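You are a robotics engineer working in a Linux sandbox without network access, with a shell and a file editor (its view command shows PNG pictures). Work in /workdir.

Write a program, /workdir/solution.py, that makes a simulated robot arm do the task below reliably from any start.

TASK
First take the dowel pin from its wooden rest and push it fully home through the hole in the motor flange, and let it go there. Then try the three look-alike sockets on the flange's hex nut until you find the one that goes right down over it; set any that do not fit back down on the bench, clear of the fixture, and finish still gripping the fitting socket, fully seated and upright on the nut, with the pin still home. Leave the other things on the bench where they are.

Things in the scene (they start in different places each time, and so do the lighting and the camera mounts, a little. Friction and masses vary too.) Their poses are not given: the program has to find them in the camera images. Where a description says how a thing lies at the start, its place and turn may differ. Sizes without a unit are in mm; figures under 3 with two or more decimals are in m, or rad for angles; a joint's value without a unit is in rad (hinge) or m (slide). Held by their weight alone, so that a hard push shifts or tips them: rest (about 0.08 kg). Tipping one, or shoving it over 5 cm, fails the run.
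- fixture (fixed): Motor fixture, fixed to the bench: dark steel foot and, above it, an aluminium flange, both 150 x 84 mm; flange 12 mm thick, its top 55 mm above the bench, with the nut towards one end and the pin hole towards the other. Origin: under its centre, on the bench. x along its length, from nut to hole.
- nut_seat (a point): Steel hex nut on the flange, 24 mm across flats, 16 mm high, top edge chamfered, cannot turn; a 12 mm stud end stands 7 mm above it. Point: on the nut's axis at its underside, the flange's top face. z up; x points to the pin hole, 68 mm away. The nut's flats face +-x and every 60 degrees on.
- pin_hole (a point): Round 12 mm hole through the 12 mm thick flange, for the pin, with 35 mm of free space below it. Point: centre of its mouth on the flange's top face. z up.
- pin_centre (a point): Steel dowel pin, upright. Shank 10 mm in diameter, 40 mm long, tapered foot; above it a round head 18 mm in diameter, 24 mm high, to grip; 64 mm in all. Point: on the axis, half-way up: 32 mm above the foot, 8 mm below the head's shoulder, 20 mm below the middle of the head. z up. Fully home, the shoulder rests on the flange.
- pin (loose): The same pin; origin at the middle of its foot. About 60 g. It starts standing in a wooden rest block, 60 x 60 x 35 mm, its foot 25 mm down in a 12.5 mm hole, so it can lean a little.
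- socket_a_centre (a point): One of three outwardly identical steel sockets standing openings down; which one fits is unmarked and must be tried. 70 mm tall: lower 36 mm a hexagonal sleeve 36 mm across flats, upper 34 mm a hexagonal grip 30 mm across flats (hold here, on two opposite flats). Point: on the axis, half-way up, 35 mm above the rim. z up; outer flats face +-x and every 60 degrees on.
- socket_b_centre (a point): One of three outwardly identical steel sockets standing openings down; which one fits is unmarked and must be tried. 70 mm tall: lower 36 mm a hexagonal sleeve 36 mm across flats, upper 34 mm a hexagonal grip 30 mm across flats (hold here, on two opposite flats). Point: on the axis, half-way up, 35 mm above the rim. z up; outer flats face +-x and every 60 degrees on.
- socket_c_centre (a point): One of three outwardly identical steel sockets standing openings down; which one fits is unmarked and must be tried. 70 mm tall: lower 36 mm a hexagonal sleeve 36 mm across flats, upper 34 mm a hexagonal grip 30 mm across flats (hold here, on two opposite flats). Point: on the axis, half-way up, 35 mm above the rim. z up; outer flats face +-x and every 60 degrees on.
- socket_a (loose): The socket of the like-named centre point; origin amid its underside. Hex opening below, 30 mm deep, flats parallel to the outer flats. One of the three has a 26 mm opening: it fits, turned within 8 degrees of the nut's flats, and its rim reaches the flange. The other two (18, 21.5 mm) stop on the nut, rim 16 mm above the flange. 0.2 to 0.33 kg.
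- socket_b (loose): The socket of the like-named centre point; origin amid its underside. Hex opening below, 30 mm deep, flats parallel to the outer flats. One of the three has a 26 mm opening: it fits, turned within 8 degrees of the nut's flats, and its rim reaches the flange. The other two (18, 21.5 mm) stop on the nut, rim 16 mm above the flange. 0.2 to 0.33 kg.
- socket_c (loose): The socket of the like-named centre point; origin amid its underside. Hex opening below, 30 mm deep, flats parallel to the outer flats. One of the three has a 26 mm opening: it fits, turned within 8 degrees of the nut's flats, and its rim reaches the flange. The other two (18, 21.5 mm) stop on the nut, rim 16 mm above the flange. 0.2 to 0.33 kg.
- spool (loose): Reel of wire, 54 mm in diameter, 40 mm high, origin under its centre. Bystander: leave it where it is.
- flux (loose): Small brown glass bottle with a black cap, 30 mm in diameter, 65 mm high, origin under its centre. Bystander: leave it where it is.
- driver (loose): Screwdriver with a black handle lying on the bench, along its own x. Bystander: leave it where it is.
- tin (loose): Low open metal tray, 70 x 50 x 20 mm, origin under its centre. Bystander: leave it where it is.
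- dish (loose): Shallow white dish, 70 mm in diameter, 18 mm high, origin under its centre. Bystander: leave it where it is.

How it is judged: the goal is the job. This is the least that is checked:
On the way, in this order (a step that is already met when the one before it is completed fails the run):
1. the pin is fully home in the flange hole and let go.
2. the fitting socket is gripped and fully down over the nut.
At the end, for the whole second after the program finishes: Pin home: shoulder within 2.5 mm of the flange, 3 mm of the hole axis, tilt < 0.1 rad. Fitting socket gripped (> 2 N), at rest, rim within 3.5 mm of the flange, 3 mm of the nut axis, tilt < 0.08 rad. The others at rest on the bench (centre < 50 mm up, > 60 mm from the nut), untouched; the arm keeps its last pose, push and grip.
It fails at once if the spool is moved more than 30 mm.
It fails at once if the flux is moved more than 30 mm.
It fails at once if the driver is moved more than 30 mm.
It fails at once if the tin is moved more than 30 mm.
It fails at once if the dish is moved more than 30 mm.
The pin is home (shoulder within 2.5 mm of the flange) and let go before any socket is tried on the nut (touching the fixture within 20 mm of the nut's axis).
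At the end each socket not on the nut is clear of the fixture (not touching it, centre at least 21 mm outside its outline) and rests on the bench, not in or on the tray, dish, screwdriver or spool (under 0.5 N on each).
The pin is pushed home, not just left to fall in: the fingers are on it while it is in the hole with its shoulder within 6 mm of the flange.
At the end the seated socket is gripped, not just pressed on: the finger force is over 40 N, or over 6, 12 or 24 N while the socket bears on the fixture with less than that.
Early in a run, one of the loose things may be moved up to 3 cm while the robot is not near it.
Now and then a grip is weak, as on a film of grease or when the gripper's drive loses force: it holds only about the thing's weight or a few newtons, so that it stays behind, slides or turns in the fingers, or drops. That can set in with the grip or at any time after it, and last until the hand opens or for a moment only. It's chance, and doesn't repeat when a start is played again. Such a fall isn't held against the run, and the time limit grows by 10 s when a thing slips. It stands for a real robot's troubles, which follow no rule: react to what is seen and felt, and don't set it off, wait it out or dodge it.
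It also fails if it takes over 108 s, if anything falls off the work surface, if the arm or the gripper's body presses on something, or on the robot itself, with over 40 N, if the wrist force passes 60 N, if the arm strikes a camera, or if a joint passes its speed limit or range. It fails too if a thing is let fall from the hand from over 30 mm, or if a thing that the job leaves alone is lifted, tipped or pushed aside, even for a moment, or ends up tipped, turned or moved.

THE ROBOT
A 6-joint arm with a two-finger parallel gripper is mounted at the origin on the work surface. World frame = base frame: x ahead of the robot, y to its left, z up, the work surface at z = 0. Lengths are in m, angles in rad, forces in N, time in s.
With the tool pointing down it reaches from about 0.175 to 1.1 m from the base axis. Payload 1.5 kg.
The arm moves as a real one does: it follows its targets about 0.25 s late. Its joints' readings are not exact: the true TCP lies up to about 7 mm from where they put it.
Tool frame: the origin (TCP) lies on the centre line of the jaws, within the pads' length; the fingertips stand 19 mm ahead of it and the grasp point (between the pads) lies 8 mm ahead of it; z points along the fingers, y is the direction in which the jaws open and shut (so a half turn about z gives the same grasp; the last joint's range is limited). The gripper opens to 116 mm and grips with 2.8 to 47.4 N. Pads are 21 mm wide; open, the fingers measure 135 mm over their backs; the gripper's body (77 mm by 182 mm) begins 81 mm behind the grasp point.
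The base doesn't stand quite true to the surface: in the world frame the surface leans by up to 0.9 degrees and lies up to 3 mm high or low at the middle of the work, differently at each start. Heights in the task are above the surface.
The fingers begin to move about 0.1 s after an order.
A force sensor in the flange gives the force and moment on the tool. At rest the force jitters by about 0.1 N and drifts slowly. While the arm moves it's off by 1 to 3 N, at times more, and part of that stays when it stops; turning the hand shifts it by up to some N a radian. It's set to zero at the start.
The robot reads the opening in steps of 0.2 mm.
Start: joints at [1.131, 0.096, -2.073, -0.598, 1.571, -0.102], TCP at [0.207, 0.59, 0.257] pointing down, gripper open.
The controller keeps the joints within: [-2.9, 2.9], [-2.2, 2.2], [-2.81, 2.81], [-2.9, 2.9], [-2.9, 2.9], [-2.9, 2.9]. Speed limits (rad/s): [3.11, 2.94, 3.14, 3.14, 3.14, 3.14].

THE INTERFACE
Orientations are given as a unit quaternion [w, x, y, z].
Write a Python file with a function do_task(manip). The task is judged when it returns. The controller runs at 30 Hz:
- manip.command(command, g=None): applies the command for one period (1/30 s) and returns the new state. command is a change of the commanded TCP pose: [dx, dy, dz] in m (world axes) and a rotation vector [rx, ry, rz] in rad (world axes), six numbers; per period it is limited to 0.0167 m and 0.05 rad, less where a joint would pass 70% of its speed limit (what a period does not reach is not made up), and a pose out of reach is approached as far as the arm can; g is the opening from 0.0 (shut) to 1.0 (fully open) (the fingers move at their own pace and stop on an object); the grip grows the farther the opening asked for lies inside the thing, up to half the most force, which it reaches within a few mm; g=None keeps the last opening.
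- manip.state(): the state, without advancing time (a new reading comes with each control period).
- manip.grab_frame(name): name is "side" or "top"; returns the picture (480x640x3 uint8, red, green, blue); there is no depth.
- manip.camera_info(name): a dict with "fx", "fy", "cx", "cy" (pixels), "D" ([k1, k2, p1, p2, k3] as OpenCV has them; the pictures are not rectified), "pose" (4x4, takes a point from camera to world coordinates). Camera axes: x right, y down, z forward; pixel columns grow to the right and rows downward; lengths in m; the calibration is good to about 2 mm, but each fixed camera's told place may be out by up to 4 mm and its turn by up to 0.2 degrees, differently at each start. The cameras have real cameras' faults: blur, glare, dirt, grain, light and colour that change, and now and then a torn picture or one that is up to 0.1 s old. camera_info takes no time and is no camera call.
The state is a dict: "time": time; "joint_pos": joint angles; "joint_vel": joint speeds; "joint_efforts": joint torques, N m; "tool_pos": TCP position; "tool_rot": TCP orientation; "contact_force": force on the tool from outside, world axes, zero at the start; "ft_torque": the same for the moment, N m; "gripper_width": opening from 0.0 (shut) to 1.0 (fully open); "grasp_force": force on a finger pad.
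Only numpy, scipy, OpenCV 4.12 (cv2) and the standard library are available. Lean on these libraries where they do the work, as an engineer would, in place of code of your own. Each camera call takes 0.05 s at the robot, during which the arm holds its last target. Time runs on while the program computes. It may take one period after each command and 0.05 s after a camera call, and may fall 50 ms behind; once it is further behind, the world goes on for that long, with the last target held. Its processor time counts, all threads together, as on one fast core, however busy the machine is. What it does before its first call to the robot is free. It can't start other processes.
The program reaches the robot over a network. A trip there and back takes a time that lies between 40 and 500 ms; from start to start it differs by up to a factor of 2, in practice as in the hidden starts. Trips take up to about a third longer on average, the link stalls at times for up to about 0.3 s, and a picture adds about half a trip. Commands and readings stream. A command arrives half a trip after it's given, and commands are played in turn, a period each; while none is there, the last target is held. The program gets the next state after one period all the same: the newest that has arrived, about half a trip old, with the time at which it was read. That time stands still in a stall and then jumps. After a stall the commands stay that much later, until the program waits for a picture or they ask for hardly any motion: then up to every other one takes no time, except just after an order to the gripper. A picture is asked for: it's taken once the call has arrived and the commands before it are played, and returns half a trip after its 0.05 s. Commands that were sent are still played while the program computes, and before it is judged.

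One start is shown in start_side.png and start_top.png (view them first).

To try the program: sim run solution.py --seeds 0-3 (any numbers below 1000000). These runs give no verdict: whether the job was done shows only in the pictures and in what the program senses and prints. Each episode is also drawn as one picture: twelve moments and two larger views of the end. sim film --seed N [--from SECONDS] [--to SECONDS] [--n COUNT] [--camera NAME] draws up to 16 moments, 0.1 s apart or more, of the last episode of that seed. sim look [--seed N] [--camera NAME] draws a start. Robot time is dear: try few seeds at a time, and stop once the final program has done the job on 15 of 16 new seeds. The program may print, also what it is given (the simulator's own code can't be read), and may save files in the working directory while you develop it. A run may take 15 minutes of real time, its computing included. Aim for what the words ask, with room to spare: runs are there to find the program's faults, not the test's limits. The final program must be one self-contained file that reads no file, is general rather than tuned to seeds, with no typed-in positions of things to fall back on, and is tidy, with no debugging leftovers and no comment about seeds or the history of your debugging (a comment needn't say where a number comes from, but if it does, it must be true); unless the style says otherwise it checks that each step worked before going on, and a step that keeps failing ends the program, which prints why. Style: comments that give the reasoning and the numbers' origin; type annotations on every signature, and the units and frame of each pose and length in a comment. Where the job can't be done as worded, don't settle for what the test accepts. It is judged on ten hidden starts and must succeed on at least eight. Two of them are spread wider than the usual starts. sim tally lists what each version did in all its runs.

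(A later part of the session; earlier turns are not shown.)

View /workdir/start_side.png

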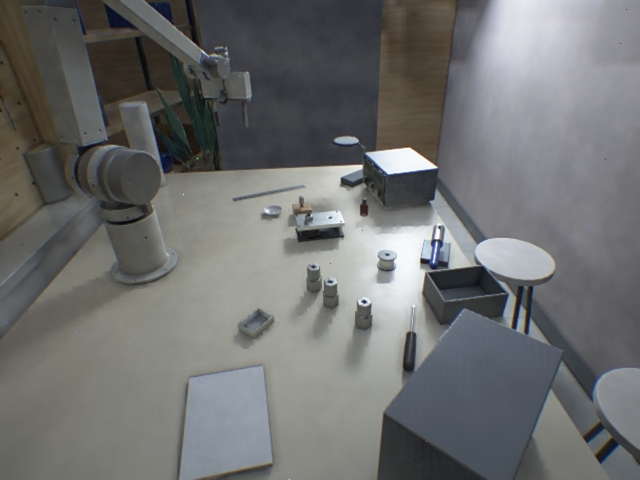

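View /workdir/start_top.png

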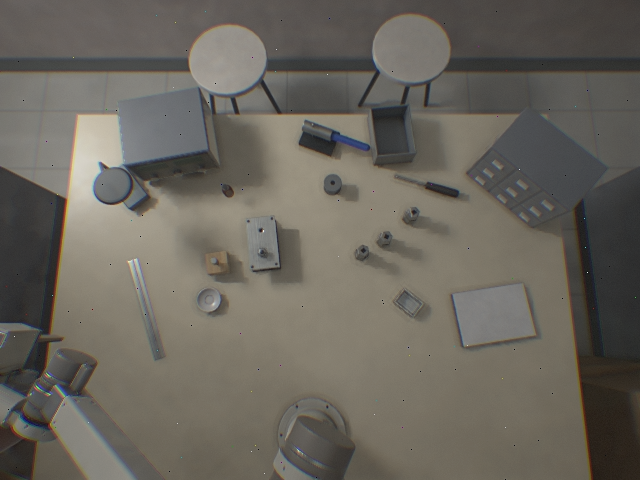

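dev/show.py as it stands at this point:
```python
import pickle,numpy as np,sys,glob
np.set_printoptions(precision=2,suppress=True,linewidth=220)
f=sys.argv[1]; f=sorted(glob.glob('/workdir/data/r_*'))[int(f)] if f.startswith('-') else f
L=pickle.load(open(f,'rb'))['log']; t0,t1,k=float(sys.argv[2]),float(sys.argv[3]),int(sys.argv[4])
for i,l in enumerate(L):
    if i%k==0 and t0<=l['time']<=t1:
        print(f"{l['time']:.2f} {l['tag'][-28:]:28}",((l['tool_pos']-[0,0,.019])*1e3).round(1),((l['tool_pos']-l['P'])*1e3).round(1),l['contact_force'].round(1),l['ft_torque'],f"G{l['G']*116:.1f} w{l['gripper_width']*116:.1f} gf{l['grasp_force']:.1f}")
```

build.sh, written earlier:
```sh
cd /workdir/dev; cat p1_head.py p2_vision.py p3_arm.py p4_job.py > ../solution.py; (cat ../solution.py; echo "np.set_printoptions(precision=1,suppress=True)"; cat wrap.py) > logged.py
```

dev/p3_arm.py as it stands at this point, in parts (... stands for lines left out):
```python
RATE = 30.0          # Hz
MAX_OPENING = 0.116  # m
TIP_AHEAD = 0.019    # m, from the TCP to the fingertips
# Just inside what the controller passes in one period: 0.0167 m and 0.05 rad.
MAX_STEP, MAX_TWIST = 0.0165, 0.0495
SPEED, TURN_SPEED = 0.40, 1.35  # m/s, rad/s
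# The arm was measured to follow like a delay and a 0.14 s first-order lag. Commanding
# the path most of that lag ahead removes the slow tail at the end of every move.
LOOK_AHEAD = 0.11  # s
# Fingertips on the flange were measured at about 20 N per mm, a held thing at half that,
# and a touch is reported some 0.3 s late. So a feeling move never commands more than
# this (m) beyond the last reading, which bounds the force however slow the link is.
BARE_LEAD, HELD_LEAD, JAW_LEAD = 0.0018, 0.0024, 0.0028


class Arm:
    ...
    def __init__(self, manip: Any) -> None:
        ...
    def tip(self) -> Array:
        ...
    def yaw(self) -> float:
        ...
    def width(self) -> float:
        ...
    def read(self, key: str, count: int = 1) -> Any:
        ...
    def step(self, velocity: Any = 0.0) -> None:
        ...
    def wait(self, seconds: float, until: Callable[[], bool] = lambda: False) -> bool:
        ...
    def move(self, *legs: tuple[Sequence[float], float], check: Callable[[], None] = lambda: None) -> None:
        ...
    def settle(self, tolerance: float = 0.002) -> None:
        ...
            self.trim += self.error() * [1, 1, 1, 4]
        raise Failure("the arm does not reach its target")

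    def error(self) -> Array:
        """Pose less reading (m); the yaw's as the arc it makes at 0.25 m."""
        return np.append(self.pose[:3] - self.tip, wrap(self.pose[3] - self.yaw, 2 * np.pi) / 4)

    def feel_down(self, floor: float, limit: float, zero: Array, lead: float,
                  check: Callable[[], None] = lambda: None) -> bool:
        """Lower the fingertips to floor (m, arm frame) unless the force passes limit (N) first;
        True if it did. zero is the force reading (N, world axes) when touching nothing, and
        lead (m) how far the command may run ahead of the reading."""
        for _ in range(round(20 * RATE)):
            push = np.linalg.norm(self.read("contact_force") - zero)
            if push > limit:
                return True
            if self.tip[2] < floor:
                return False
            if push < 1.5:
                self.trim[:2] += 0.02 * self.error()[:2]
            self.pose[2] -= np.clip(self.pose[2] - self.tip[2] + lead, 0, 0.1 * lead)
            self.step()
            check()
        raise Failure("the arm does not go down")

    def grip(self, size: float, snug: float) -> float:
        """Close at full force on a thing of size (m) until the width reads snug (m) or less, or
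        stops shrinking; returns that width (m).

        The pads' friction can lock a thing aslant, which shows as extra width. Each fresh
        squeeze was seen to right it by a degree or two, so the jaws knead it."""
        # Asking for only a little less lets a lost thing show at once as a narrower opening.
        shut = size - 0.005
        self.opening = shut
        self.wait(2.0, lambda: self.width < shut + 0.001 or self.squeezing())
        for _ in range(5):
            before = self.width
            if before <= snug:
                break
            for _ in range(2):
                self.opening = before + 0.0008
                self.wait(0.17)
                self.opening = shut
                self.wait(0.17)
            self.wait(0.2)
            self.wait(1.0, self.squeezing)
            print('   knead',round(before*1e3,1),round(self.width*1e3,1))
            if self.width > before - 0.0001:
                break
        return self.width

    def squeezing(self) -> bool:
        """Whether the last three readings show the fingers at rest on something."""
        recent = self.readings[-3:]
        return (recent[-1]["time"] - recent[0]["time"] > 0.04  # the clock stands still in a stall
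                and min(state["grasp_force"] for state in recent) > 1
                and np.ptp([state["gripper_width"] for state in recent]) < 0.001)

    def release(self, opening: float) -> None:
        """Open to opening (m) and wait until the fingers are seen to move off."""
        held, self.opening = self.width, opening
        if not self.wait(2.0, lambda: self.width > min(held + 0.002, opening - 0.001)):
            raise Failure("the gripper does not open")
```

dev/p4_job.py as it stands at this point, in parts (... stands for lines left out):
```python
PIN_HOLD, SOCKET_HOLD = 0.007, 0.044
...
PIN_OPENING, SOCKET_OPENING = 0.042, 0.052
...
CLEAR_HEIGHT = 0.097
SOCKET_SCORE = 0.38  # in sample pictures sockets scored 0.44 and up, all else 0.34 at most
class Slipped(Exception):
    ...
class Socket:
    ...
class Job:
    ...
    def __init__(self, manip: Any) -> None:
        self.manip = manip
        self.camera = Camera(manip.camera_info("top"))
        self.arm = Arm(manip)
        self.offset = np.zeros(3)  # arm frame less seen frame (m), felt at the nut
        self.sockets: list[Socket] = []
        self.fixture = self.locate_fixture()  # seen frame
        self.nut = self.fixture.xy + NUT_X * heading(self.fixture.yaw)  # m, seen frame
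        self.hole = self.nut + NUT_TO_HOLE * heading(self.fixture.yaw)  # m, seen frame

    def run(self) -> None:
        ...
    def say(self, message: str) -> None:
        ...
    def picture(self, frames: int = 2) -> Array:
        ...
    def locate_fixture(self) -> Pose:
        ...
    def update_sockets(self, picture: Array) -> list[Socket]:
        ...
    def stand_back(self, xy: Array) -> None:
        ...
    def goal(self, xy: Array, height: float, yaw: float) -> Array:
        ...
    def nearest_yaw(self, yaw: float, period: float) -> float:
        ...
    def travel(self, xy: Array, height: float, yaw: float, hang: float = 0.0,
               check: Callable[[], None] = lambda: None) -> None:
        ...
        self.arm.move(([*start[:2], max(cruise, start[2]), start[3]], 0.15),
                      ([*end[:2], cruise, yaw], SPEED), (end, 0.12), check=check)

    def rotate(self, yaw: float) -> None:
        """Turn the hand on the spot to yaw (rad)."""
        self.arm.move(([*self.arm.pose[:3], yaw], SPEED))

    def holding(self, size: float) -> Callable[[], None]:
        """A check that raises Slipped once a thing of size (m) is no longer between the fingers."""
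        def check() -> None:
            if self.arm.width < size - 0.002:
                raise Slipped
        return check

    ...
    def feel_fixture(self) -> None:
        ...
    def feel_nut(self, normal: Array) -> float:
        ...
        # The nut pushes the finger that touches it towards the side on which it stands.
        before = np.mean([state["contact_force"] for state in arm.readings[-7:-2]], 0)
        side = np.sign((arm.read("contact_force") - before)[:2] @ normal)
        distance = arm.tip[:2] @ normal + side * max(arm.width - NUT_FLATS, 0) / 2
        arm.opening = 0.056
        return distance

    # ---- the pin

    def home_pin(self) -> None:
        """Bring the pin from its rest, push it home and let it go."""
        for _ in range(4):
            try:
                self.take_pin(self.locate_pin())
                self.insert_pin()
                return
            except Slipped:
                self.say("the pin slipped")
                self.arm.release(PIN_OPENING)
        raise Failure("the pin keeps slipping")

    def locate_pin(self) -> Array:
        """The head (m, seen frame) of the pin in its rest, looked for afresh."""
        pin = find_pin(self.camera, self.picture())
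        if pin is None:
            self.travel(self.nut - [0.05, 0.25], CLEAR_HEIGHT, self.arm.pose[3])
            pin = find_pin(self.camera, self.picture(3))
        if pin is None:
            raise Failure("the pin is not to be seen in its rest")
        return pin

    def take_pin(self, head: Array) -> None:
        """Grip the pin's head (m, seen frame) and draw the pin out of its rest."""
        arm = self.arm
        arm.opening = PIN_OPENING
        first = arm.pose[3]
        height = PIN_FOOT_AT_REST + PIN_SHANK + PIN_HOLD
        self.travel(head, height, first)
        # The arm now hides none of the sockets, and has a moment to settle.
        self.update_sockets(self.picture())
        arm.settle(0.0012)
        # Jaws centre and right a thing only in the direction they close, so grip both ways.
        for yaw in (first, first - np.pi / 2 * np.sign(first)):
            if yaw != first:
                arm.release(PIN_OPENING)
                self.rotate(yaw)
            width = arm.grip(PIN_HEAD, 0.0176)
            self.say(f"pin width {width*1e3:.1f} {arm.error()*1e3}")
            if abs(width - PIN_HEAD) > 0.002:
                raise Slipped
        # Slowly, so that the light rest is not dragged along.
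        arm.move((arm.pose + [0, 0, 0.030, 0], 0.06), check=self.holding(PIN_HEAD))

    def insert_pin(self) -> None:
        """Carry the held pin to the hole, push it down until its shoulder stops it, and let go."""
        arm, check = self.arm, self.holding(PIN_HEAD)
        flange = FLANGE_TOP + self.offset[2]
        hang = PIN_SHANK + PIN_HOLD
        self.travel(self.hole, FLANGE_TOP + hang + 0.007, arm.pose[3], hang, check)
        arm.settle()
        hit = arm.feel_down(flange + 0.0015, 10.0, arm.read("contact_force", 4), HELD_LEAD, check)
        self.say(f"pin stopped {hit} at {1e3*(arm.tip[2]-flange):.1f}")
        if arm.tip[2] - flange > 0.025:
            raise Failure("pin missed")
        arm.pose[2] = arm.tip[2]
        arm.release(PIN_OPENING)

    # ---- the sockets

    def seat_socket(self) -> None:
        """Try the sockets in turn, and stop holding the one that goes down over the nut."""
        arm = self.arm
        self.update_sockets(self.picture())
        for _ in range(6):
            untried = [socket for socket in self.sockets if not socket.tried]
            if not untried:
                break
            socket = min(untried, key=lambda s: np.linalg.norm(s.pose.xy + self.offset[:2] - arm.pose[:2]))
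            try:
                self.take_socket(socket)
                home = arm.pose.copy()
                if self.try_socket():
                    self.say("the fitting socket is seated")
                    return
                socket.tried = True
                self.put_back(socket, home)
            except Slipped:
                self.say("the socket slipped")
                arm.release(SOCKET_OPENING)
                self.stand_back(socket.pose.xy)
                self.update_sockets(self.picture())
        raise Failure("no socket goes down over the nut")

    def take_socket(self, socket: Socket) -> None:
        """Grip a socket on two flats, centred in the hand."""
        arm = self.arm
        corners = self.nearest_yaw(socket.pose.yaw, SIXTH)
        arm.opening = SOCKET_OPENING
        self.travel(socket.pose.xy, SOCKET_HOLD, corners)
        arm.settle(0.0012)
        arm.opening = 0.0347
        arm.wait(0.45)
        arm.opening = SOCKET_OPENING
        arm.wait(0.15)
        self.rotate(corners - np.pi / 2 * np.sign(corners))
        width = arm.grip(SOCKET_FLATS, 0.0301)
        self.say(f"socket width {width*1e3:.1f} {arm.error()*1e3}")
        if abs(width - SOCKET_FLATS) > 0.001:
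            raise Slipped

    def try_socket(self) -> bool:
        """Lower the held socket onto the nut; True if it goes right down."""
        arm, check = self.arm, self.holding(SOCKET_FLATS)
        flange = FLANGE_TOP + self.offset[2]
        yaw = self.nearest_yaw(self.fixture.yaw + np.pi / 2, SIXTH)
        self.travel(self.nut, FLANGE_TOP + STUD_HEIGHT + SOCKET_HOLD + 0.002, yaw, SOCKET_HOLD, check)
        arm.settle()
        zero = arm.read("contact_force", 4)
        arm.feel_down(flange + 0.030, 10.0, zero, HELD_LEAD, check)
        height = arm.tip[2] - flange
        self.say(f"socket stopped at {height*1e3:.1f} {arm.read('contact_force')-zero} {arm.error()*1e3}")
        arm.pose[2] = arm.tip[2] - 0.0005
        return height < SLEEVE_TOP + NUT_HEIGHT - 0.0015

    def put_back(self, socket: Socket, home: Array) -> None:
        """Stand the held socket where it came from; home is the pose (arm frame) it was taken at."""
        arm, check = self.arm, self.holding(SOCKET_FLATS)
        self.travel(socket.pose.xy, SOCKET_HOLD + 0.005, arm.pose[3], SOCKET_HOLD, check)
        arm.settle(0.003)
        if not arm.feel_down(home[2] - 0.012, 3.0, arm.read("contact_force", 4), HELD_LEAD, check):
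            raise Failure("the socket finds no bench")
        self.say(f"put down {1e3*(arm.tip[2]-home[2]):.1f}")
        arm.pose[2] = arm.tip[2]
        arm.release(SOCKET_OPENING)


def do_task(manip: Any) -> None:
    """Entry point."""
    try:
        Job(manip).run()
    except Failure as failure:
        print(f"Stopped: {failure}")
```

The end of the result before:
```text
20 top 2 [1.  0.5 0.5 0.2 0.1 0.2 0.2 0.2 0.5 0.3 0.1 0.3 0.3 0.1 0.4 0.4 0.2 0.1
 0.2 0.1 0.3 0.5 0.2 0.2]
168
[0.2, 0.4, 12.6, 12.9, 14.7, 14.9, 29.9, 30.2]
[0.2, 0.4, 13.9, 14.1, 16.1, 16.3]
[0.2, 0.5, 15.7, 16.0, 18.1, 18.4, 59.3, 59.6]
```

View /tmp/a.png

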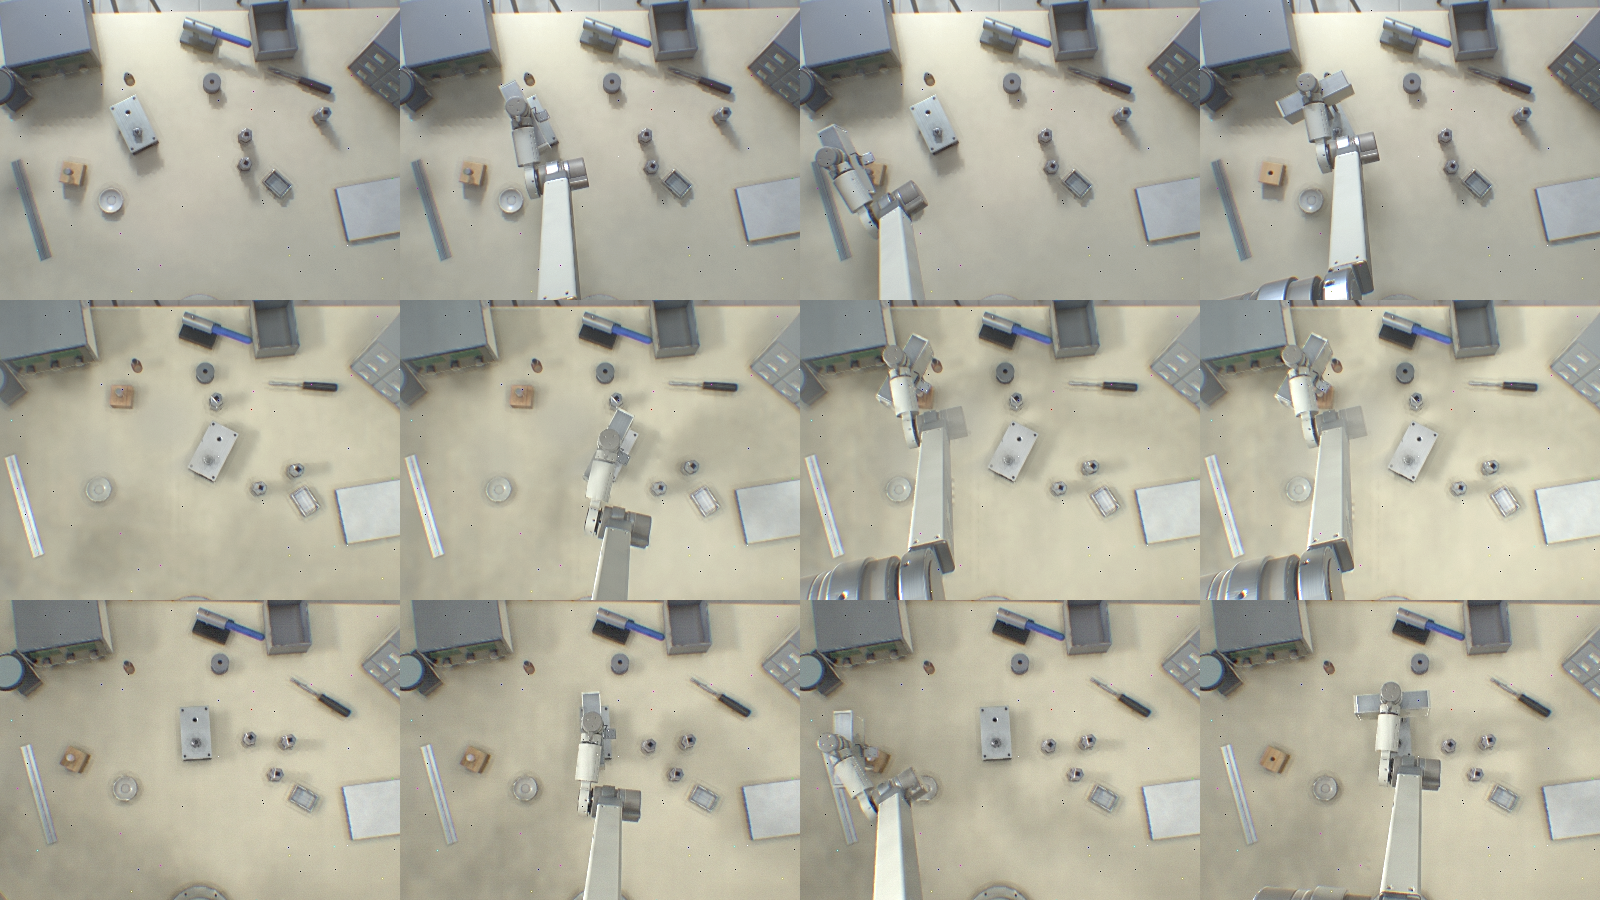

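```bash
cd /workdir/dev; python3 - <<'E'
s=open('p3_arm.py').read()
a=s.index("# Fingertips on the flange were"); b=s.index("class Arm")
s=s[:a]+'''# A touch is reported some 0.3 s late, so a feeling move never commands more than a set lead
# (m) beyond the last reading; that bounds the force however slow the link is. Measured per
# mm: up to 35 N for fingertips on the flange, 11 N for a held thing, 13 N for a jaw on the nut.
BARE_LEAD, HELD_LEAD, JAW_LEAD = 0.0011, 0.0022, 0.0026
YIELD = 4e-6  # m per N and period; slow enough to be stable with that delay and stiffness
FIRM_GRIP = 18.0  # N on a pad; a full grip reads 23 to 24 N


'''+s[b:]
a=s.index("    def feel_down("); b=s.index("    def squeezing(")
s=s[:a]+'''    def feel_down(self, floor: float, limit: float, zero: Array, lead: float,
                  check: Callable[[], None] = lambda: None) -> bool:
        """Lower the fingertips to floor (m, arm frame), giving way sideways; True if something
        stops them first. limit (N) is the push that counts as a stop, zero the force reading
        (N, world axes) when touching nothing, lead (m) how far the command may run ahead."""
        heights = []
        for _ in range(round(20 * RATE)):
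            push = self.read("contact_force") - zero
            heights.append(self.tip[2])
            held_up = len(heights) > 20 and heights[-20] - heights[-1] < 0.0003 and push[2] > limit / 2
            if np.linalg.norm(push) > limit * (1 if push[2] > limit / 2 else 1.5) or held_up:
                return True
            if heights[-1] < floor + 0.0005:
                return False
            if np.linalg.norm(push) < 1.5:
                self.trim[:2] += 0.02 * self.error()[:2]
            else:
                self.pose[:2] += YIELD * push[:2]
            self.pose[2] -= np.clip(self.pose[2] - max(floor - 0.0003, heights[-1] - lead), 0, 0.1 * lead)
            self.step()
            check()
        raise Failure("the arm does not go down")

    def rub(self, centre: Array, radius: float, check: Callable[[], None]) -> bool:
        """Slide the held thing, pressed down lightly, out to and around a circle of radius (m)
        about centre (m, arm frame); True, and stopped there, if it sinks in on the way."""
        top = self.tip[2]
        for angle in np.arange(0, 2.6 * np.pi, 0.007 / RATE / radius):  # 7 mm/s
            self.pose[:2] = centre + radius * min(1, angle) * heading(angle)
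            self.pose[2] = self.tip[2] - HELD_LEAD / 2
            self.step(np.append(0.007 * heading(angle + np.pi / 2), [0, 0]))
            check()
            if self.tip[2] < top - 0.0009:
                self.pose[:2] = self.tip[:2]
                return True
        return False

    def rest_on(self, force: float, zero: Array) -> None:
        """Ease the held thing's push to force (N) downwards and nothing sideways; zero is
        the force reading (N, world axes) when touching nothing."""
        self.pose[2] = self.tip[2] - 0.0002
        self.wait(0.4)
        for _ in range(round(RATE)):
            self.pose[:3] += 0.7 * YIELD * (self.read("contact_force") - zero - [0, 0, force])
            self.step()

    def grip(self, size: float) -> float:
        """Close at full force on a thing of about size (m); returns the width reached (m)."""
        # Asking for only a little less lets a lost thing show at once as a narrower opening.
        self.opening = size - 0.005
        self.wait(2.0, lambda: self.width < size - 0.004 or self.squeezing())
        return self.width

'''+s[b:]
open('p3_arm.py','w').write(s)

s=open('p4_job.py').read()
a=s.index("    # ---- the pin")
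s=s[:a]+'''    # ---- the pin

    def home_pin(self) -> None:
        """Bring the pin from its rest, push it home and let it go."""
        for _ in range(4):
            try:
                if self.over(self.hole):
                    self.retake_pin()
                else:
                    self.take_pin(self.locate_pin())
                    self.enter_hole()
                if self.push_pin():
                    self.say("the pin is home")
                    return
            except Slipped:
                self.say("the pin slipped")
                self.arm.release(PIN_OPENING)
        raise Failure("the pin keeps slipping")

    def locate_pin(self) -> Array:
        """The head (m, seen frame) of the pin in its rest, looked for afresh."""
        pin = find_pin(self.camera, self.picture())
        if pin is None:
            self.stand_back(self.pin)
            pin = find_pin(self.camera, self.picture(3))
        if pin is None:
            raise Failure("the pin is not to be seen in its rest")
        self.pin = pin
        return pin

    def take_pin(self, head: Array) -> None:
        """Grip the pin's head (m, seen frame) and draw the pin out of its rest."""
        arm = self.arm
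        first, second = self.choose_yaws(head, arm.pose[3])
        arm.opening = PIN_OPENING
        self.travel(head, PIN_FOOT_AT_REST + PIN_SHANK + PIN_HOLD, first)
        # From here the arm hides none of the sockets, and it needs a moment to settle anyway.
        self.update_sockets(self.picture())
        arm.settle(0.0012)
        # Jaws centre a thing only in the direction in which they close, so grip both ways.
        w=arm.grip(PIN_HEAD)
        arm.release(PIN_OPENING)
        self.rotate(second)
        self.grip_firmly(PIN_HEAD)
        self.say(f"pin widths {w*1e3:.1f} {arm.width*1e3:.1f}")
        if arm.width>.0176:
            arm.release(.022); arm.wait(.1); self.grip_firmly(PIN_HEAD); self.say(f"pin regrip {arm.width*1e3:.1f}")
        # Slowly, so that the light rest is not dragged along.
        arm.move((arm.pose + [0, 0, 0.030, 0], 0.06), check=self.holding(PIN_HEAD))

    def retake_pin(self) -> None:
        """Grip the head of the pin that has slid into the hole."""
        self.arm.move((self.goal(self.hole, FLANGE_TOP + PIN_HOLD, self.arm.pose[3]), 0.08))
        self.arm.settle(0.0012)
        self.zero = self.arm.read("contact_force", 4)
        self.grip_firmly(PIN_HEAD)

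    def enter_hole(self) -> None:
        """Carry the held pin to the hole and lower it until its foot is well inside."""
        arm, check = self.arm, self.holding(PIN_HEAD)
        hang = PIN_SHANK + PIN_HOLD
        self.travel(self.hole, FLANGE_TOP + hang + 0.007, arm.pose[3], hang, check)
        arm.settle()
        self.zero = arm.read("contact_force", 4)
        inside = self.flange() + PIN_SHANK - 0.008
        # The taper catches the hole from 3 mm away, but a pin gripped aslant can be 4 mm out.
        for radius in (0.0035, 0.0035, 0.006, None):
            if not arm.feel_down(inside, 7.0, self.zero, HELD_LEAD, check):
                return
            self.say(f"pin stopped at {1e3*(arm.tip[2]-self.flange()):.1f}")
            if radius:
                r=arm.rub(self.hole + self.offset[:2], radius, check)
                self.say(f"rub {r} {1e3*(arm.tip[:2]-self.hole-self.offset[:2])@turn(arm.pose[3])}")
        raise Failure("the pin does not find the hole")

    def push_pin(self) -> bool:
        """Push the pin down the hole and let go; True if its shoulder was felt to stop it."""
        arm = self.arm
        # The fingers end above the flange, so a pin that slides in them gives no firm stop.
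        firm = arm.feel_down(self.flange() + 0.001, 10.0, self.zero, HELD_LEAD, self.holding(PIN_HEAD))
        height = arm.tip[2] - self.flange()
        self.say(f"pin pushed {firm} {height*1e3:.1f} gf {arm.read('grasp_force'):.1f}")
        arm.pose[2] = arm.tip[2]
        arm.release(PIN_OPENING)
        return firm and height < PIN_HOLD + 0.007

    # ---- the sockets

    def seat_socket(self) -> None:
        """Try the sockets in turn, and stop holding the one that goes down over the nut."""
        self.update_sockets(self.picture())
        for _ in range(8):
            socket = self.next_socket()
            try:
                self.take_socket(socket)
                if not socket.tried and self.try_socket():
                    self.say("the fitting socket is seated")
                    return
                socket.tried = True
                self.put_back(socket)
            except Slipped:
                self.say("the socket slipped")
                self.arm.release(SOCKET_OPENING)
                self.stand_back(socket.pose.xy)
                self.update_sockets(self.picture())
        raise Failure("no socket goes down over the nut")

    def next_socket(self) -> Socket:
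        """The socket to pick up next: the nearest untried one."""
        untried = [socket for socket in self.sockets if not socket.tried]
        if not untried:
            raise Failure("no socket goes down over the nut")
        return min(untried, key=lambda socket: np.linalg.norm(socket.pose.xy - self.nut))

    def take_socket(self, socket: Socket) -> None:
        """Grip a socket on two flats, centred in the hand."""
        arm = self.arm
        corners, flats = self.choose_yaws(socket.pose.xy, socket.pose.yaw)
        arm.opening = SOCKET_OPENING
        self.travel(socket.pose.xy, SOCKET_HOLD, corners)
        arm.settle(0.0012)
        # Closing just to the width over the corners centres it that way without turning it.
        arm.opening = SOCKET_FLATS / np.cos(SIXTH / 2)
        arm.wait(2.0, lambda: arm.width < arm.opening + 0.0008 or arm.squeezing())
        arm.release(SOCKET_OPENING)
        self.rotate(flats)
        # Pad friction can lock a socket askew. That shows as extra width, 0.3 mm a degree,
        # but not which way: try the same yaw again, then each side of it.
        for side in (0, 1, -1, None):
            excess = self.grip_firmly(SOCKET_FLATS) - SOCKET_FLATS
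            self.say(f"socket width {arm.width*1e3:.1f} next {side}")
            if excess < 0.0003 or side is None:
                break
            if side == 0:
                skew = np.radians((excess + 0.0002) / 0.0003)
            arm.release(SOCKET_FLATS + 0.008)
            self.rotate(flats + side * skew)
        socket.pose = Pose(socket.pose.xy, arm.pose[3] + np.pi / 2)

    def try_socket(self) -> bool:
        """Lower the held socket onto the nut; True if it goes right down."""
        arm, check = self.arm, self.holding(SOCKET_FLATS)
        yaw = self.nearest_yaw(self.fixture.yaw + np.pi / 2, SIXTH)
        self.travel(self.nut, FLANGE_TOP + STUD_HEIGHT + SOCKET_HOLD + 0.002, yaw, SOCKET_HOLD, check)
        arm.settle()
        zero = arm.read("contact_force", 4)
        # The fingertips can't pass the sleeve, so any lower and the rim is below the nut's top.
        over_nut = self.flange() + NUT_HEIGHT + SLEEVE_TOP - 0.001
        for _ in range(3):
            arm.feel_down(self.flange() + SLEEVE_TOP - 0.002, 8.0, zero, HELD_LEAD, check)
            self.say(f"socket stopped at {(arm.tip[2]-self.flange())*1e3:.1f} {arm.read('contact_force')-zero} gf {arm.read('grasp_force'):.1f}")
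            # The chamfer catches the opening from 2 mm away; rub before calling it a misfit.
            if arm.tip[2] < over_nut or not arm.rub(self.nut + self.offset[:2], 0.0025, check):
                break
        if arm.tip[2] > over_nut:
            return False
        arm.rest_on(3.0, zero)
        self.say(f"rest {(arm.tip[2]-self.flange())*1e3:.1f} {arm.read('contact_force',5)-zero}")
        return True

    def put_back(self, socket: Socket) -> None:
        """Stand the held socket where it came from."""
        arm, check = self.arm, self.holding(SOCKET_FLATS)
        self.travel(socket.pose.xy, SOCKET_HOLD + 0.004, socket.pose.yaw - np.pi / 2, SOCKET_HOLD, check)
        arm.settle(0.003)
        floor = self.offset[2] + SOCKET_HOLD - 0.015
        if not arm.feel_down(floor, 2.5, arm.read("contact_force", 4), HELD_LEAD, check):
            raise Failure("the socket finds no bench")
        self.say(f"put down {1e3*(arm.tip[2]-floor)-15:.1f}")
        arm.pose[2] = arm.tip[2]
        arm.release(SOCKET_FLATS + 0.016)


def do_task(manip: Any) -> None:
    """Entry point."""
    try:
        Job(manip).run()
    except Failure as failure:
        print(f"Stopped: {failure}")
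'''
s=s.replace('''    def holding(''','''    def choose_yaws(self, xy: Array, yaw: float) -> tuple[float, float]:
        """Two tool yaws (rad) a quarter turn apart for gripping at xy (m, seen frame), the first
        equal to yaw modulo 60 degrees: those whose fingers sweep clear with the least turning."""
        others = [socket.pose.xy for socket in self.sockets if np.linalg.norm(socket.pose.xy - xy) > 0.02]
        bearing = np.arctan2(xy[1], xy[0])

        def cost(pair: tuple[float, float]) -> float:
            jaws = 0.031 * heading(np.linspace(*pair, 7) + np.pi / 2)  # the open fingers' middles
            fingers = xy + np.vstack([jaws, -jaws])
            gap = min([outside_flange(self.fixture, fingers).min()]
                      + [np.linalg.norm(fingers - other, axis=1).min() - 0.021 for other in others])
            # The last joint reaches 2.9 rad each way from the base's bearing.
            overreach = max(0, np.abs(np.array(pair) - bearing).max() - 2.2)
            return -300 * min(gap, 0.02) + abs(pair[0] - self.arm.pose[3]) + 0.3 * abs(pair[1]) + 20 * overreach

        firsts = self.nearest_yaw(yaw, SIXTH) + SIXTH * np.arange(-2, 3)
        return min(((first, first + side * np.pi / 2) for first in firsts for side in (1, -1)), key=cost)

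    def flange(self) -> float:
        """The height (m, arm frame) of the flange's top."""
        return FLANGE_TOP + self.offset[2]

    def over(self, xy: Array) -> bool:
        """Whether the hand is over xy (m, seen frame)."""
        return bool(np.linalg.norm(self.arm.tip[:2] - self.offset[:2] - xy) < 0.005)

    def grip_firmly(self, size: float) -> float:
        """Grip a thing of size (m), afresh if the grip feels weak; returns the width (m)."""
        for _ in range(3):
            if not -0.002 < self.arm.grip(size) - size < 0.006:
                raise Slipped
            if self.arm.read("grasp_force") > FIRM_GRIP:
                return self.arm.width
            self.say("the grip feels weak")
            self.arm.release(size + 0.008)
        raise Failure("the gripper has no force")

    def holding(''')
s=s.replace('''        self.sockets: list[Socket] = []
''','''        self.zero = np.zeros(3)    # the force reading (N, world axes) with the load touching nothing
        self.pin = np.array([0.5, 0.3])
        self.sockets: list[Socket] = []
''')
open('p4_job.py','w').write(s)
E
sh build.sh; cd ..; sim run dev/logged.py --seeds 0-3
```

```text
seed 0: ran (62.03 s, 0.42 s of it while the program computed)
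  peaks (forces smoothed over 0.04 s; joint_speed as a share of its limit): {'wrist_N': 30.82, 'joint_speed': 0.43}
  printed:
     15.8 s  nut felt [-7.5 -3.  -0.5] mm from where it was seen
     18.1 s  socket moved 16.5
     21.6 s  pin widths 17.3 17.9
     22.3 s  pin regrip 17.9
     28.1 s  pin stopped at 45.1
     32.2 s  rub False [3.3 0.1]
     32.2 s  pin stopped at 44.7
     36.0 s  rub True [ 3.  -0.3]
     45.0 s  pin pushed True 6.2 gf 23.7
     45.3 s  the pin is home
     52.0 s  socket width 30.0 next 0
     59.2 s  socket stopped at 44.6 [-1.6  0.6  8.1] gf 23.7
     60.6 s  rest 44.2 [-2.6  0.5 12.7]
     60.6 s  the fitting socket is seated
seed 1: ran (84.82 s, 0.47 s of it while the program computed)
  peaks (forces smoothed over 0.04 s; joint_speed as a share of its limit): {'wrist_N': 34.67, 'joint_speed': 0.43}
  printed:
     14.7 s  nut felt [ 1.3 -9.9 -3.9] mm from where it was seen
     16.8 s  socket moved 20.1
     20.3 s  pin widths 17.5 17.5
     32.4 s  pin pushed True 4.5 gf 23.5
     32.7 s  the pin is home
     38.1 s  socket width 30.0 next 0
     43.5 s  socket stopped at 57.5 [ 1.4 -2.9  7.5] gf 23.6
     49.9 s  put down 0.2
     54.8 s  socket width 30.0 next 0
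     60.2 s  socket stopped at 57.3 [-1.6 -0.5  8.8] gf 23.6
     66.6 s  put down -0.1
     71.8 s  socket width 30.4 next 0
     72.9 s  socket width 30.4 next 1
     74.0 s  socket width 30.0 next -1
     79.6 s  socket stopped at 58.1 [-1.4 -0.1  8.1] gf 23.7
     82.0 s  socket stopped at 45.1 [-2.6 -3.7  7.2] gf 23.7
     83.4 s  rest 44.9 [-8.7 -6.7 19.6]
     83.4 s  the fitting socket is seated
seed 2: ran (69.6 s, 0.39 s of it while the program computed)
  peaks (forces smoothed over 0.04 s; joint_speed as a share of its limit): {'wrist_N': 34.53, 'joint_speed': 0.43}
  printed:
     17.0 s  nut felt [-8.5 -2.7 -3.9] mm from where it was seen
     19.4 s  socket moved 29.7
     23.2 s  pin widths 17.3 18.2
     24.1 s  pin regrip 17.3
     37.9 s  pin pushed True 3.8 gf 23.7
     38.2 s  the pin is home
     43.6 s  socket width 30.0 next 0
     48.6 s  socket stopped at 58.9 [-0.9 -0.3  8.1] gf 23.6
     54.7 s  put down 0.3
     59.6 s  socket width 30.0 next 0
     66.7 s  socket stopped at 46.0 [-1.4  0.   8.3] gf 23.7
     68.1 s  rest 45.9 [-10.6  -1.4  21.1]
     68.1 s  the fitting socket is seated
seed 3: ran (82.34 s, 0.42 s of it while the program computed)
  peaks (forces smoothed over 0.04 s; joint_speed as a share of its limit): {'wrist_N': 34.89, 'joint_speed': 0.43}
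  printed:
     18.0 s  nut felt [-3.8 -0.  -5.9] mm from where it was seen
     20.4 s  socket moved 20.3
     24.0 s  pin widths 17.3 17.5
     29.0 s  pin stopped at 46.4
     33.1 s  rub False [ 3.4 -1.7]
     33.1 s  pin stopped at 45.6
     33.2 s  rub True [ 1.8 -1. ]
     50.8 s  pin pushed True 7.0 gf 23.7
     51.1 s  the pin is home
     56.6 s  socket width 30.0 next 0
     60.8 s  socket stopped at 60.2 [-2.2  0.8  9.4] gf 23.7
     66.8 s  put down -0.1
     72.0 s  socket width 29.8 next 0
     79.5 s  socket stopped at 45.6 [-3.5 -2.   8.1] gf 23.7
     80.9 s  rest 45.6 [-4.8 -1.9 10.4]
     80.9 s  the fitting socket is seated
seed 0 drawn, picture: /workdir/pics/film_39_0.png
seed 1 drawn, picture: /workdir/pics/film_39_1.png
seed 2 drawn, picture: /workdir/pics/film_39_2.png
seed 3 drawn, picture: /workdir/pics/film_39_3.png
4 run
```

```bash
cd /workdir; cat > dev/ls.py <<'E'
import pickle,glob,sys
fs=sorted(glob.glob('/workdir/data/r_*'))
for k in range(-int(sys.argv[1]),0): print(k,round(pickle.load(open(fs[k],'rb'))['log'][-1]['time'],1),end='; ')
E
python3 dev/ls.py 4; cat > dev/pick.py <<'E'
import pickle,glob,sys
fs=sorted(glob.glob('/workdir/data/r_*'))[-24:]
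print(min(fs[::-1],key=lambda f:abs(pickle.load(open(f,'rb'))['log'][-1]['time']-float(sys.argv[1]))))
E
echo; python3 dev/show.py $(python3 dev/pick.py 80.9) 28.4 51 8 | cut -c1-6,26-; echo;  python3 dev/show.py $(python3 dev/pick.py 68.1) 66.3 69 3 | cut -c1-6,26-
```

```text
-4 60.6; -3 68.1; -2 80.9; -1 83.4; 
28.65 feel_down [553.2  25.   96.7] [0.2 0.3 2.9] [ 0.5 -2.2 -1.2] [-0.03 -0.01 -0.02] G13.0 w17.5 gf23.3
28.92 feel_down [553.6  25.   95.7] [0.6 0.2 3. ] [-0.1 -1.8  2.6] [ 0.06  0.11 -0.03] G13.0 w17.5 gf23.4
29.18 .rub      [554.5  25.   95.3] [ 0.8 -0.8  2. ] [-0.8 -0.5  9.2] [ 0.23  0.27 -0.01] G13.0 w17.5 gf23.5
29.44 .rub      [554.6  25.   95.3] [ 0.2 -2.4  2. ] [-0.8 -0.6  9.5] [ 0.25  0.28 -0.02] G13.0 w17.5 gf23.5
29.68 .rub      [554.6  25.   95.1] [ 1.5 -3.4  2. ] [-0.8 -0.3 14.5] [ 0.31  0.28 -0.02] G13.0 w17.5 gf23.5
29.98 .rub      [554.7  25.   95. ] [ 3.4 -2.9  2. ] [-1.  -0.5 12.9] [ 0.32  0.29 -0.01] G13.0 w17.5 gf23.5
30.25 .rub      [554.8  25.   95.1] [ 4.9 -1.6  2. ] [-1.  -0.3 11.8] [ 0.3   0.31 -0.02] G13.0 w17.5 gf23.5
30.52 .rub      [554.3  25.   94.9] [4.9 0.2 2. ] [-1.  -0.2 17.1] [ 0.33  0.26 -0.02] G13.0 w17.5 gf23.6
30.77 .rub      [554.   25.   94.7] [4.1 2.1 2. ] [-0.7 -0.2 19.9] [ 0.34  0.24 -0.01] G13.0 w17.5 gf23.6
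31.05 .rub      [554.   24.8  94.7] [2.7 3.1 2. ] [-0.9  1.  20.4] [ 0.65  0.28 -0.  ] G13.0 w17.5 gf23.6
31.32 .rub      [554.1  23.7  94.8] [1.  2.5 2. ] [-1.4  2.7 20.5] [ 1.12  0.39 -0.  ] G13.0 w17.5 gf23.5
31.58 .rub      [554.2  23.2  94.7] [-0.8  1.4  2. ] [-1.6  3.5 21.1] [1.27 0.43 0.01] G13.0 w17.5 gf23.6
31.85 .rub      [554.3  23.1  94.8] [-1.9 -0.   2. ] [-1.8  3.3 17.4] [1.25 0.51 0.  ] G13.0 w17.5 gf23.5
32.12 .rub      [555.9  22.9  94.8] [-0.7 -2.1  2. ] [-2.8  1.6 18.9] [ 0.78  0.76 -0.  ] G13.0 w17.3 gf23.7
32.38 .rub      [556.6  22.8  94.8] [ 0.7 -4.   2. ] [-3.   0.1 17.8] [ 0.46  0.77 -0.03] G13.0 w17.3 gf23.7
32.64 .rub      [556.7  22.9  94.8] [ 2.2 -5.1  2. ] [-2.5 -0.4 17.6] [ 0.32  0.72 -0.03] G13.0 w17.3 gf23.7
32.92 .rub      [556.6  23.6  94.7] [ 4.  -4.7  2. ] [-2.1 -3.4 15.9] [-0.46  0.58 -0.03] G13.0 w17.5 gf23.8
33.18 .rub      [555.5  24.3  93.9] [ 2.3 -1.2  1.5] [-0.8 -0.   1.1] [ 0.53  0.32 -0.02] G13.0 w17.3 gf23.6
33.45 feel_down [552.4  25.9  91.7] [-2.7  2.   1.3] [ 1.2 -2.4 -0.9] [ 0.   -0.11 -0.01] G13.0 w17.3 gf23.6
33.72 feel_down [552.4  26.   91.6] [-3.2  2.4  3. ] [ 1.  -2.4 -0.7] [-0.05 -0.11 -0.  ] G13.0 w17.3 gf23.6
33.98 feel_down [553.   26.   89.2] [-3.   2.7  2.1] [ 0.6 -1.9 -0.8] [-0.03 -0.02 -0.01] G13.0 w17.3 gf23.6
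34.24 feel_down [554.9  25.1  88.1] [-1.2  2.   2.7] [-0.5 -0.4 -0.6] [ 0.36  0.24 -0.01] G13.0 w17.3 gf23.6
34.52 feel_down [555.5  24.5  86.4] [-0.6  1.3  2.8] [-2.   2.9  0.3] [ 1.15  0.65 -0.02] G13.0 w17.3 gf23.6
34.78 feel_down [555.7  24.5  84.7] [-0.3  1.1  2.9] [-2.7  3.3  0.3] [ 1.32  0.8  -0.02] G13.0 w17.3 gf23.6
35.05 feel_down [555.9  24.5  83.2] [0.  0.9 2.9] [-3.5  3.5  0.7] [ 1.33  0.92 -0.01] G13.0 w17.3 gf23.6
35.32 feel_down [556.1  24.5  81.8] [0.4 0.7 1.8] [-3.6  3.   0.8] [ 1.25  0.98 -0.01] G13.0 w17.3 gf23.6
35.58 eel_down  [556.2  24.5  80.9] [0.6 0.6 2.3] [-4.   3.2  1.2] [ 1.29  1.08 -0.02] G13.0 w17.3 gf23.6
35.84 eel_down  [556.4  24.5  80.4] [0.9 0.4 3. ] [-4.2  2.8  1.2] [ 1.22  1.1  -0.01] G13.0 w17.3 gf23.7
36.11 eel_down  [556.5  24.5  79.1] [1.2 0.2 3. ] [-4.4  3.2  1. ] [ 1.29  1.25 -0.01] G13.0 w17.3 gf23.7
36.38 eel_down  [556.7  24.4  78.1] [1.6 0.  2.9] [-5.   3.3  1.3] [ 1.24  1.35 -0.02] G13.0 w17.3 gf23.7
36.65 eel_down  [556.9  24.4  77.3] [ 1.9 -0.2  3. ] [-5.4  2.8  1.3] [ 1.18  1.39 -0.02] G13.0 w17.3 gf23.7
36.92 eel_down  [557.   24.4  76.5] [ 2.3 -0.3  3. ] [-5.8  2.8  1.4] [ 1.15  1.45 -0.02] G13.0 w17.3 gf23.7
37.17 eel_down  [557.2  24.4  75.9] [ 2.6 -0.5  3. ] [-5.5  2.8  1.7] [ 1.1   1.49 -0.03] G13.0 w17.3 gf23.7
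37.45 eel_down  [557.3  24.4  75.4] [ 3.  -0.7  3. ] [-5.5  2.5  2. ] [ 1.08  1.53 -0.02] G13.0 w17.3 gf23.7
37.72 eel_down  [557.5  24.4  75.1] [ 3.3 -0.8  3.1] [-5.8  2.1  2. ] [ 1.02  1.55 -0.02] G13.0 w17.3 gf23.7
37.98 eel_down  [557.6  24.3  74.9] [ 3.7 -1.   3.1] [-6.   2.3  2. ] [ 1.04  1.56 -0.02] G13.0 w17.3 gf23.7
38.25 eel_down  [557.7  24.3  74.8] [ 4.  -1.1  3.1] [-6.3  2.3  2.3] [ 1.05  1.65 -0.02] G13.0 w17.3 gf23.7
38.52 eel_down  [557.8  24.3  74.8] [ 4.3 -1.3  3.1] [-5.6  1.8  1. ] [ 0.92  1.49 -0.02] G13.0 w17.3 gf23.7
38.78 eel_down  [557.8  24.3  74.8] [ 4.5 -1.4  3.1] [-5.6  2.   0.6] [ 0.92  1.49 -0.03] G13.0 w17.3 gf23.7
39.05 eel_down  [557.8  24.3  74.8] [ 4.7 -1.5  3.1] [-5.6  1.7  0.4] [ 0.92  1.51 -0.02] G13.0 w17.3 gf23.7
39.32 eel_down  [557.7  24.3  74.8] [ 4.8 -1.6  3.1] [-5.1  1.6  1.4] [ 0.89  1.38 -0.01] G13.0 w17.3 gf23.7
39.58 eel_down  [557.6  24.3  74.7] [ 4.9 -1.8  3.1] [-4.9  1.6  1.7] [ 0.86  1.32 -0.01] G13.0 w17.3 gf23.7
39.85 eel_down  [557.5  24.3  74.6] [ 4.9 -1.9  3.1] [-4.8  1.5  1.5] [ 0.82  1.24 -0.02] G13.0 w17.3 gf23.7
40.12 eel_down  [557.4  24.3  74.6] [ 5.  -2.   3.1] [-4.6  1.1  1.5] [ 0.8   1.17 -0.02] G13.0 w17.3 gf23.7
40.38 eel_down  [557.3  24.3  74.5] [ 5.1 -2.1  3.1] [-4.2  1.3  1.1] [ 0.76  1.1  -0.02] G13.0 w17.3 gf23.7
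40.65 eel_down  [557.2  24.3  74.5] [ 5.1 -2.2  3.1] [-4.   1.1  1.2] [ 0.74  1.05 -0.02] G13.0 w17.3 gf23.7
40.92 eel_down  [557.1  24.3  74.4] [ 5.2 -2.3  3.1] [-3.6  1.1  1.1] [ 0.72  0.99 -0.02] G13.0 w17.3 gf23.7
41.18 eel_down  [556.8  24.3  74.3] [ 5.  -2.4  3. ] [-2.4  0.8  0.7] [ 0.61  0.75 -0.02] G13.0 w17.3 gf23.7
41.44 eel_down  [554.   25.   72.6] [ 2.7 -2.1  2.8] [ 1.7 -2.4 -0.8] [-0.01 -0.31 -0.02] G13.0 w17.3 gf23.7
41.71 eel_down  [553.2  26.2  72.2] [ 1.9 -0.9  3.1] [ 3.7 -5.7 -0.2] [-0.83 -0.83 -0.02] G13.0 w17.3 gf23.7
41.98 eel_down  [553.   26.4  72.2] [ 1.6 -0.6  3.1] [ 4.3 -6.8 -0.3] [-1.14 -0.92 -0.  ] G13.0 w17.3 gf23.7
42.25 eel_down  [553.   26.4  72.2] [ 1.5 -0.4  3.1] [ 4.3 -6.9 -0.7] [-1.13 -0.9  -0.02] G13.0 w17.3 gf23.7
42.51 eel_down  [553.   26.4  72.2] [ 1.4 -0.3  3.1] [ 4.2 -6.9 -0.9] [-1.14 -0.91 -0.01] G13.0 w17.3 gf23.7
42.78 eel_down  [553.   26.4  72.2] [ 1.3 -0.1  3.1] [ 4.1 -6.6 -1.1] [-1.14 -0.91 -0.02] G13.0 w17.3 gf23.7
43.05 eel_down  [553.   26.4  72.2] [1.2 0.  3.1] [ 4.1 -6.9 -0.7] [-1.15 -0.91 -0.02] G13.0 w17.3 gf23.7
43.32 eel_down  [553.   26.4  72.2] [1.1 0.2 3.1] [ 4.2 -6.6 -1. ] [-1.14 -0.9  -0.01] G13.0 w17.3 gf23.7
43.58 eel_down  [553.   26.4  72.2] [1.  0.3 3.1] [ 4.3 -6.7 -0.6] [-1.14 -0.9  -0.03] G13.0 w17.3 gf23.7
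43.85 eel_down  [553.   26.4  72.2] [0.8 0.5 3.1] [ 4.3 -6.7 -0.5] [-1.13 -0.91 -0.01] G13.0 w17.3 gf23.7
44.12 eel_down  [553.   26.4  72.2] [0.7 0.6 3.1] [ 4.2 -6.8 -0.9] [-1.14 -0.9  -0.02] G13.0 w17.3 gf23.7
44.38 eel_down  [553.   26.4  72.2] [0.6 0.8 3.1] [ 4.1 -6.9 -0.8] [-1.14 -0.9  -0.02] G13.0 w17.3 gf23.7
44.64 eel_down  [553.   26.4  72.2] [0.5 1.  3.1] [ 4.1 -6.5 -1. ] [-1.13 -0.9  -0.02] G13.0 w17.3 gf23.7
44.92 eel_down  [553.   26.4  72.2] [0.4 1.1 3.1] [ 4.2 -6.7 -0.8] [-1.14 -0.9  -0.01] G13.0 w17.3 gf23.7
45.17 eel_down  [552.9  26.4  71.8] [0.2 1.3 3.1] [ 4.6 -6.7  0.7] [-1.15 -1.06 -0.04] G13.0 w17.3 gf23.7
45.44 eel_down  [552.9  26.4  71.6] [0.  1.4 3.1] [ 5.  -6.7  0.1] [-1.18 -1.07 -0.01] G13.0 w17.3 gf23.7
45.72 eel_down  [552.9  26.4  71.3] [-0.1  1.6  3. ] [ 4.7 -6.7  0.6] [-1.15 -1.06 -0.02] G13.0 w17.3 gf23.7
45.98 eel_down  [552.9  26.4  71. ] [-0.2  1.7  3. ] [ 5.1 -6.6  0.5] [-1.17 -1.08 -0.02] G13.0 w17.3 gf23.7
46.24 eel_down  [552.9  26.4  70.6] [-0.3  1.8  3. ] [ 4.9 -6.8  0.8] [-1.2  -1.11 -0.02] G13.0 w17.3 gf23.7
46.52 eel_down  [552.9  26.4  70.1] [-0.5  2.   3. ] [ 4.9 -7.3  0.6] [-1.21 -1.12 -0.02] G13.0 w17.3 gf23.7
46.78 eel_down  [552.9  26.4  69.6] [-0.6  2.2  3. ] [ 5.1 -7.1  0.9] [-1.23 -1.13 -0.02] G13.0 w17.3 gf23.7
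47.05 eel_down  [552.9  26.4  69.1] [-0.8  2.3  3. ] [ 5.2 -7.2  1. ] [-1.27 -1.15 -0.03] G13.0 w17.3 gf23.7
47.32 eel_down  [552.9  26.4  68.5] [-0.9  2.5  3. ] [ 5.3 -7.2  0.6] [-1.29 -1.16 -0.02] G13.0 w17.3 gf23.7
47.58 eel_down  [552.9  26.4  67.9] [-1.1  2.6  3. ] [ 5.2 -6.9  0.7] [-1.25 -1.17 -0.03] G13.0 w17.3 gf23.7
47.84 eel_down  [552.9  26.3  67.2] [-1.2  2.8  3. ] [ 5.5 -7.5  0.8] [-1.26 -1.19 -0.  ] G13.0 w17.3 gf23.7
48.11 eel_down  [552.9  26.3  66.5] [-1.4  2.9  3. ] [ 5.4 -7.5  0.9] [-1.3  -1.21 -0.03] G13.0 w17.3 gf23.7
48.38 eel_down  [552.9  26.3  65.6] [-1.5  3.1  3. ] [ 5.7 -7.1  1. ] [-1.3  -1.23 -0.02] G13.0 w17.3 gf23.7
48.64 eel_down  [552.9  26.3  64.8] [-1.7  3.3  3. ] [ 5.3 -7.5  1.1] [-1.34 -1.24 -0.02] G13.0 w17.3 gf23.7
48.92 eel_down  [552.9  26.3  63.9] [-1.8  3.4  2.9] [ 5.4 -7.   1.1] [-1.3  -1.26 -0.01] G13.0 w17.3 gf23.7
49.18 eel_down  [552.9  26.3  63. ] [-2.   3.6  3. ] [ 5.9 -7.5  1.3] [-1.33 -1.26 -0.02] G13.0 w17.3 gf23.7
49.45 eel_down  [552.9  26.3  62. ] [-2.1  3.7  2.9] [ 6.  -7.6  1.4] [-1.37 -1.28 -0.03] G13.0 w17.3 gf23.7
49.72 eel_down  [552.9  26.3  60.9] [-2.3  3.9  3. ] [ 6.  -8.1  1.4] [-1.41 -1.3  -0.02] G13.0 w17.3 gf23.7
49.98 eel_down  [552.9  26.3  59.9] [-2.5  4.1  3. ] [ 6.2 -8.4  1.1] [-1.45 -1.33 -0.01] G13.0 w17.3 gf23.7
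50.25 eel_down  [552.9  26.2  58.7] [-2.7  4.3  2.9] [ 6.  -8.   1.3] [-1.41 -1.35 -0.02] G13.0 w17.3 gf23.7
50.51 eel_down  [552.8  26.   57.4] [-2.9  4.2  3. ] [ 6.1 -5.6  0.7] [-0.84 -1.31 -0.02] G13.0 w17.3 gf23.7
50.78 eel_down  [553.   25.9  56.2] [-3.   4.2  3. ] [ 2.5 -5.   7.5] [-0.68 -0.51 -0.01] G13.0 w17.3 gf23.7

66.39 feel_down [513.  -28.9  98.2] [0.4 0.6 2.9] [-4.  -1.2 -2.7] [-0.22 -0.05 -0.02] G25.0 w30.0 gf23.7
66.49 feel_down [512.6 -28.9  97.5] [-0.   0.7  2.7] [-4.1 -1.6 -2.8] [-0.36 -0.07 -0.02] G25.0 w30.0 gf23.7
66.59 feel_down [512.7 -28.9  97.1] [0.1 0.6 3.1] [-4.9 -1.8  0.9] [-0.48  0.22 -0.04] G25.0 w30.0 gf23.7
66.69 feel_down [513.1 -29.   97.1] [0.5 0.6 3.1] [-5.3 -0.3  4.2] [-0.22  0.33 -0.04] G25.0 w30.0 gf23.7
66.79 wait      [513.5 -29.1  97.1] [1.  0.5 1.1] [-8.6  0.4 11.6] [-0.17  1.07 -0.04] G25.0 w30.0 gf23.7
66.89 wait      [513.8 -29.2  97. ] [1.2 0.4 1. ] [-14.4  -0.9  19.7] [-0.46  2.27 -0.03] G25.0 w30.0 gf23.7
66.99 wait      [514.  -29.3  97. ] [1.4 0.3 1. ] [-15.7  -1.6  20.9] [-0.62  2.58 -0.03] G25.0 w30.0 gf23.7
67.09 wait      [514.  -29.3  97. ] [1.4 0.3 1. ] [-15.8  -1.4  21. ] [-0.6   2.59 -0.03] G25.0 w30.0 gf23.7
67.19 t.rest_on [514.  -29.3  97. ] [1.4 0.3 0.9] [-15.8  -1.7  21.1] [-0.6   2.59 -0.01] G25.0 w30.0 gf23.7
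67.29 t.rest_on [514.  -29.3  97. ] [1.5 0.3 0.7] [-16.   -1.7  21. ] [-0.61  2.59 -0.02] G25.0 w30.0 gf23.7
67.39 t.rest_on [514.  -29.3  97. ] [1.6 0.4 0.5] [-15.9  -1.4  20.9] [-0.62  2.58 -0.03] G25.0 w30.0 gf23.7
67.49 t.rest_on [514.  -29.3  97. ] [1.7 0.4 0.4] [-15.9  -1.7  21.2] [-0.61  2.59 -0.03] G25.0 w30.0 gf23.7
67.59 t.rest_on [514.  -29.3  97. ] [1.8 0.4 0.2] [-15.9  -1.4  21. ] [-0.61  2.59 -0.02] G25.0 w30.0 gf23.7
67.69 t.rest_on [514.  -29.3  97. ] [1.9 0.4 0. ] [-15.9  -1.6  20.9] [-0.6   2.58 -0.02] G25.0 w30.0 gf23.7
67.80 t.rest_on [514.  -29.3  97. ] [ 2.   0.4 -0.2] [-15.8  -1.5  20.9] [-0.6   2.58 -0.02] G25.0 w30.0 gf23.7
67.89 t.rest_on [514.  -29.3  97. ] [ 2.1  0.4 -0.3] [-15.8  -1.5  21.2] [-0.59  2.59 -0.02] G25.0 w30.0 gf23.7
67.99 t.rest_on [514.  -29.3  97. ] [ 2.2  0.4 -0.5] [-15.8  -1.6  21.1] [-0.61  2.57 -0.02] G25.0 w30.0 gf23.7
68.09 t.rest_on [513.9 -29.2  97. ] [ 2.3  0.4 -0.7] [-13.8  -1.8  16. ] [-0.64  2.2  -0.03] G25.0 w30.0 gf23.7
```

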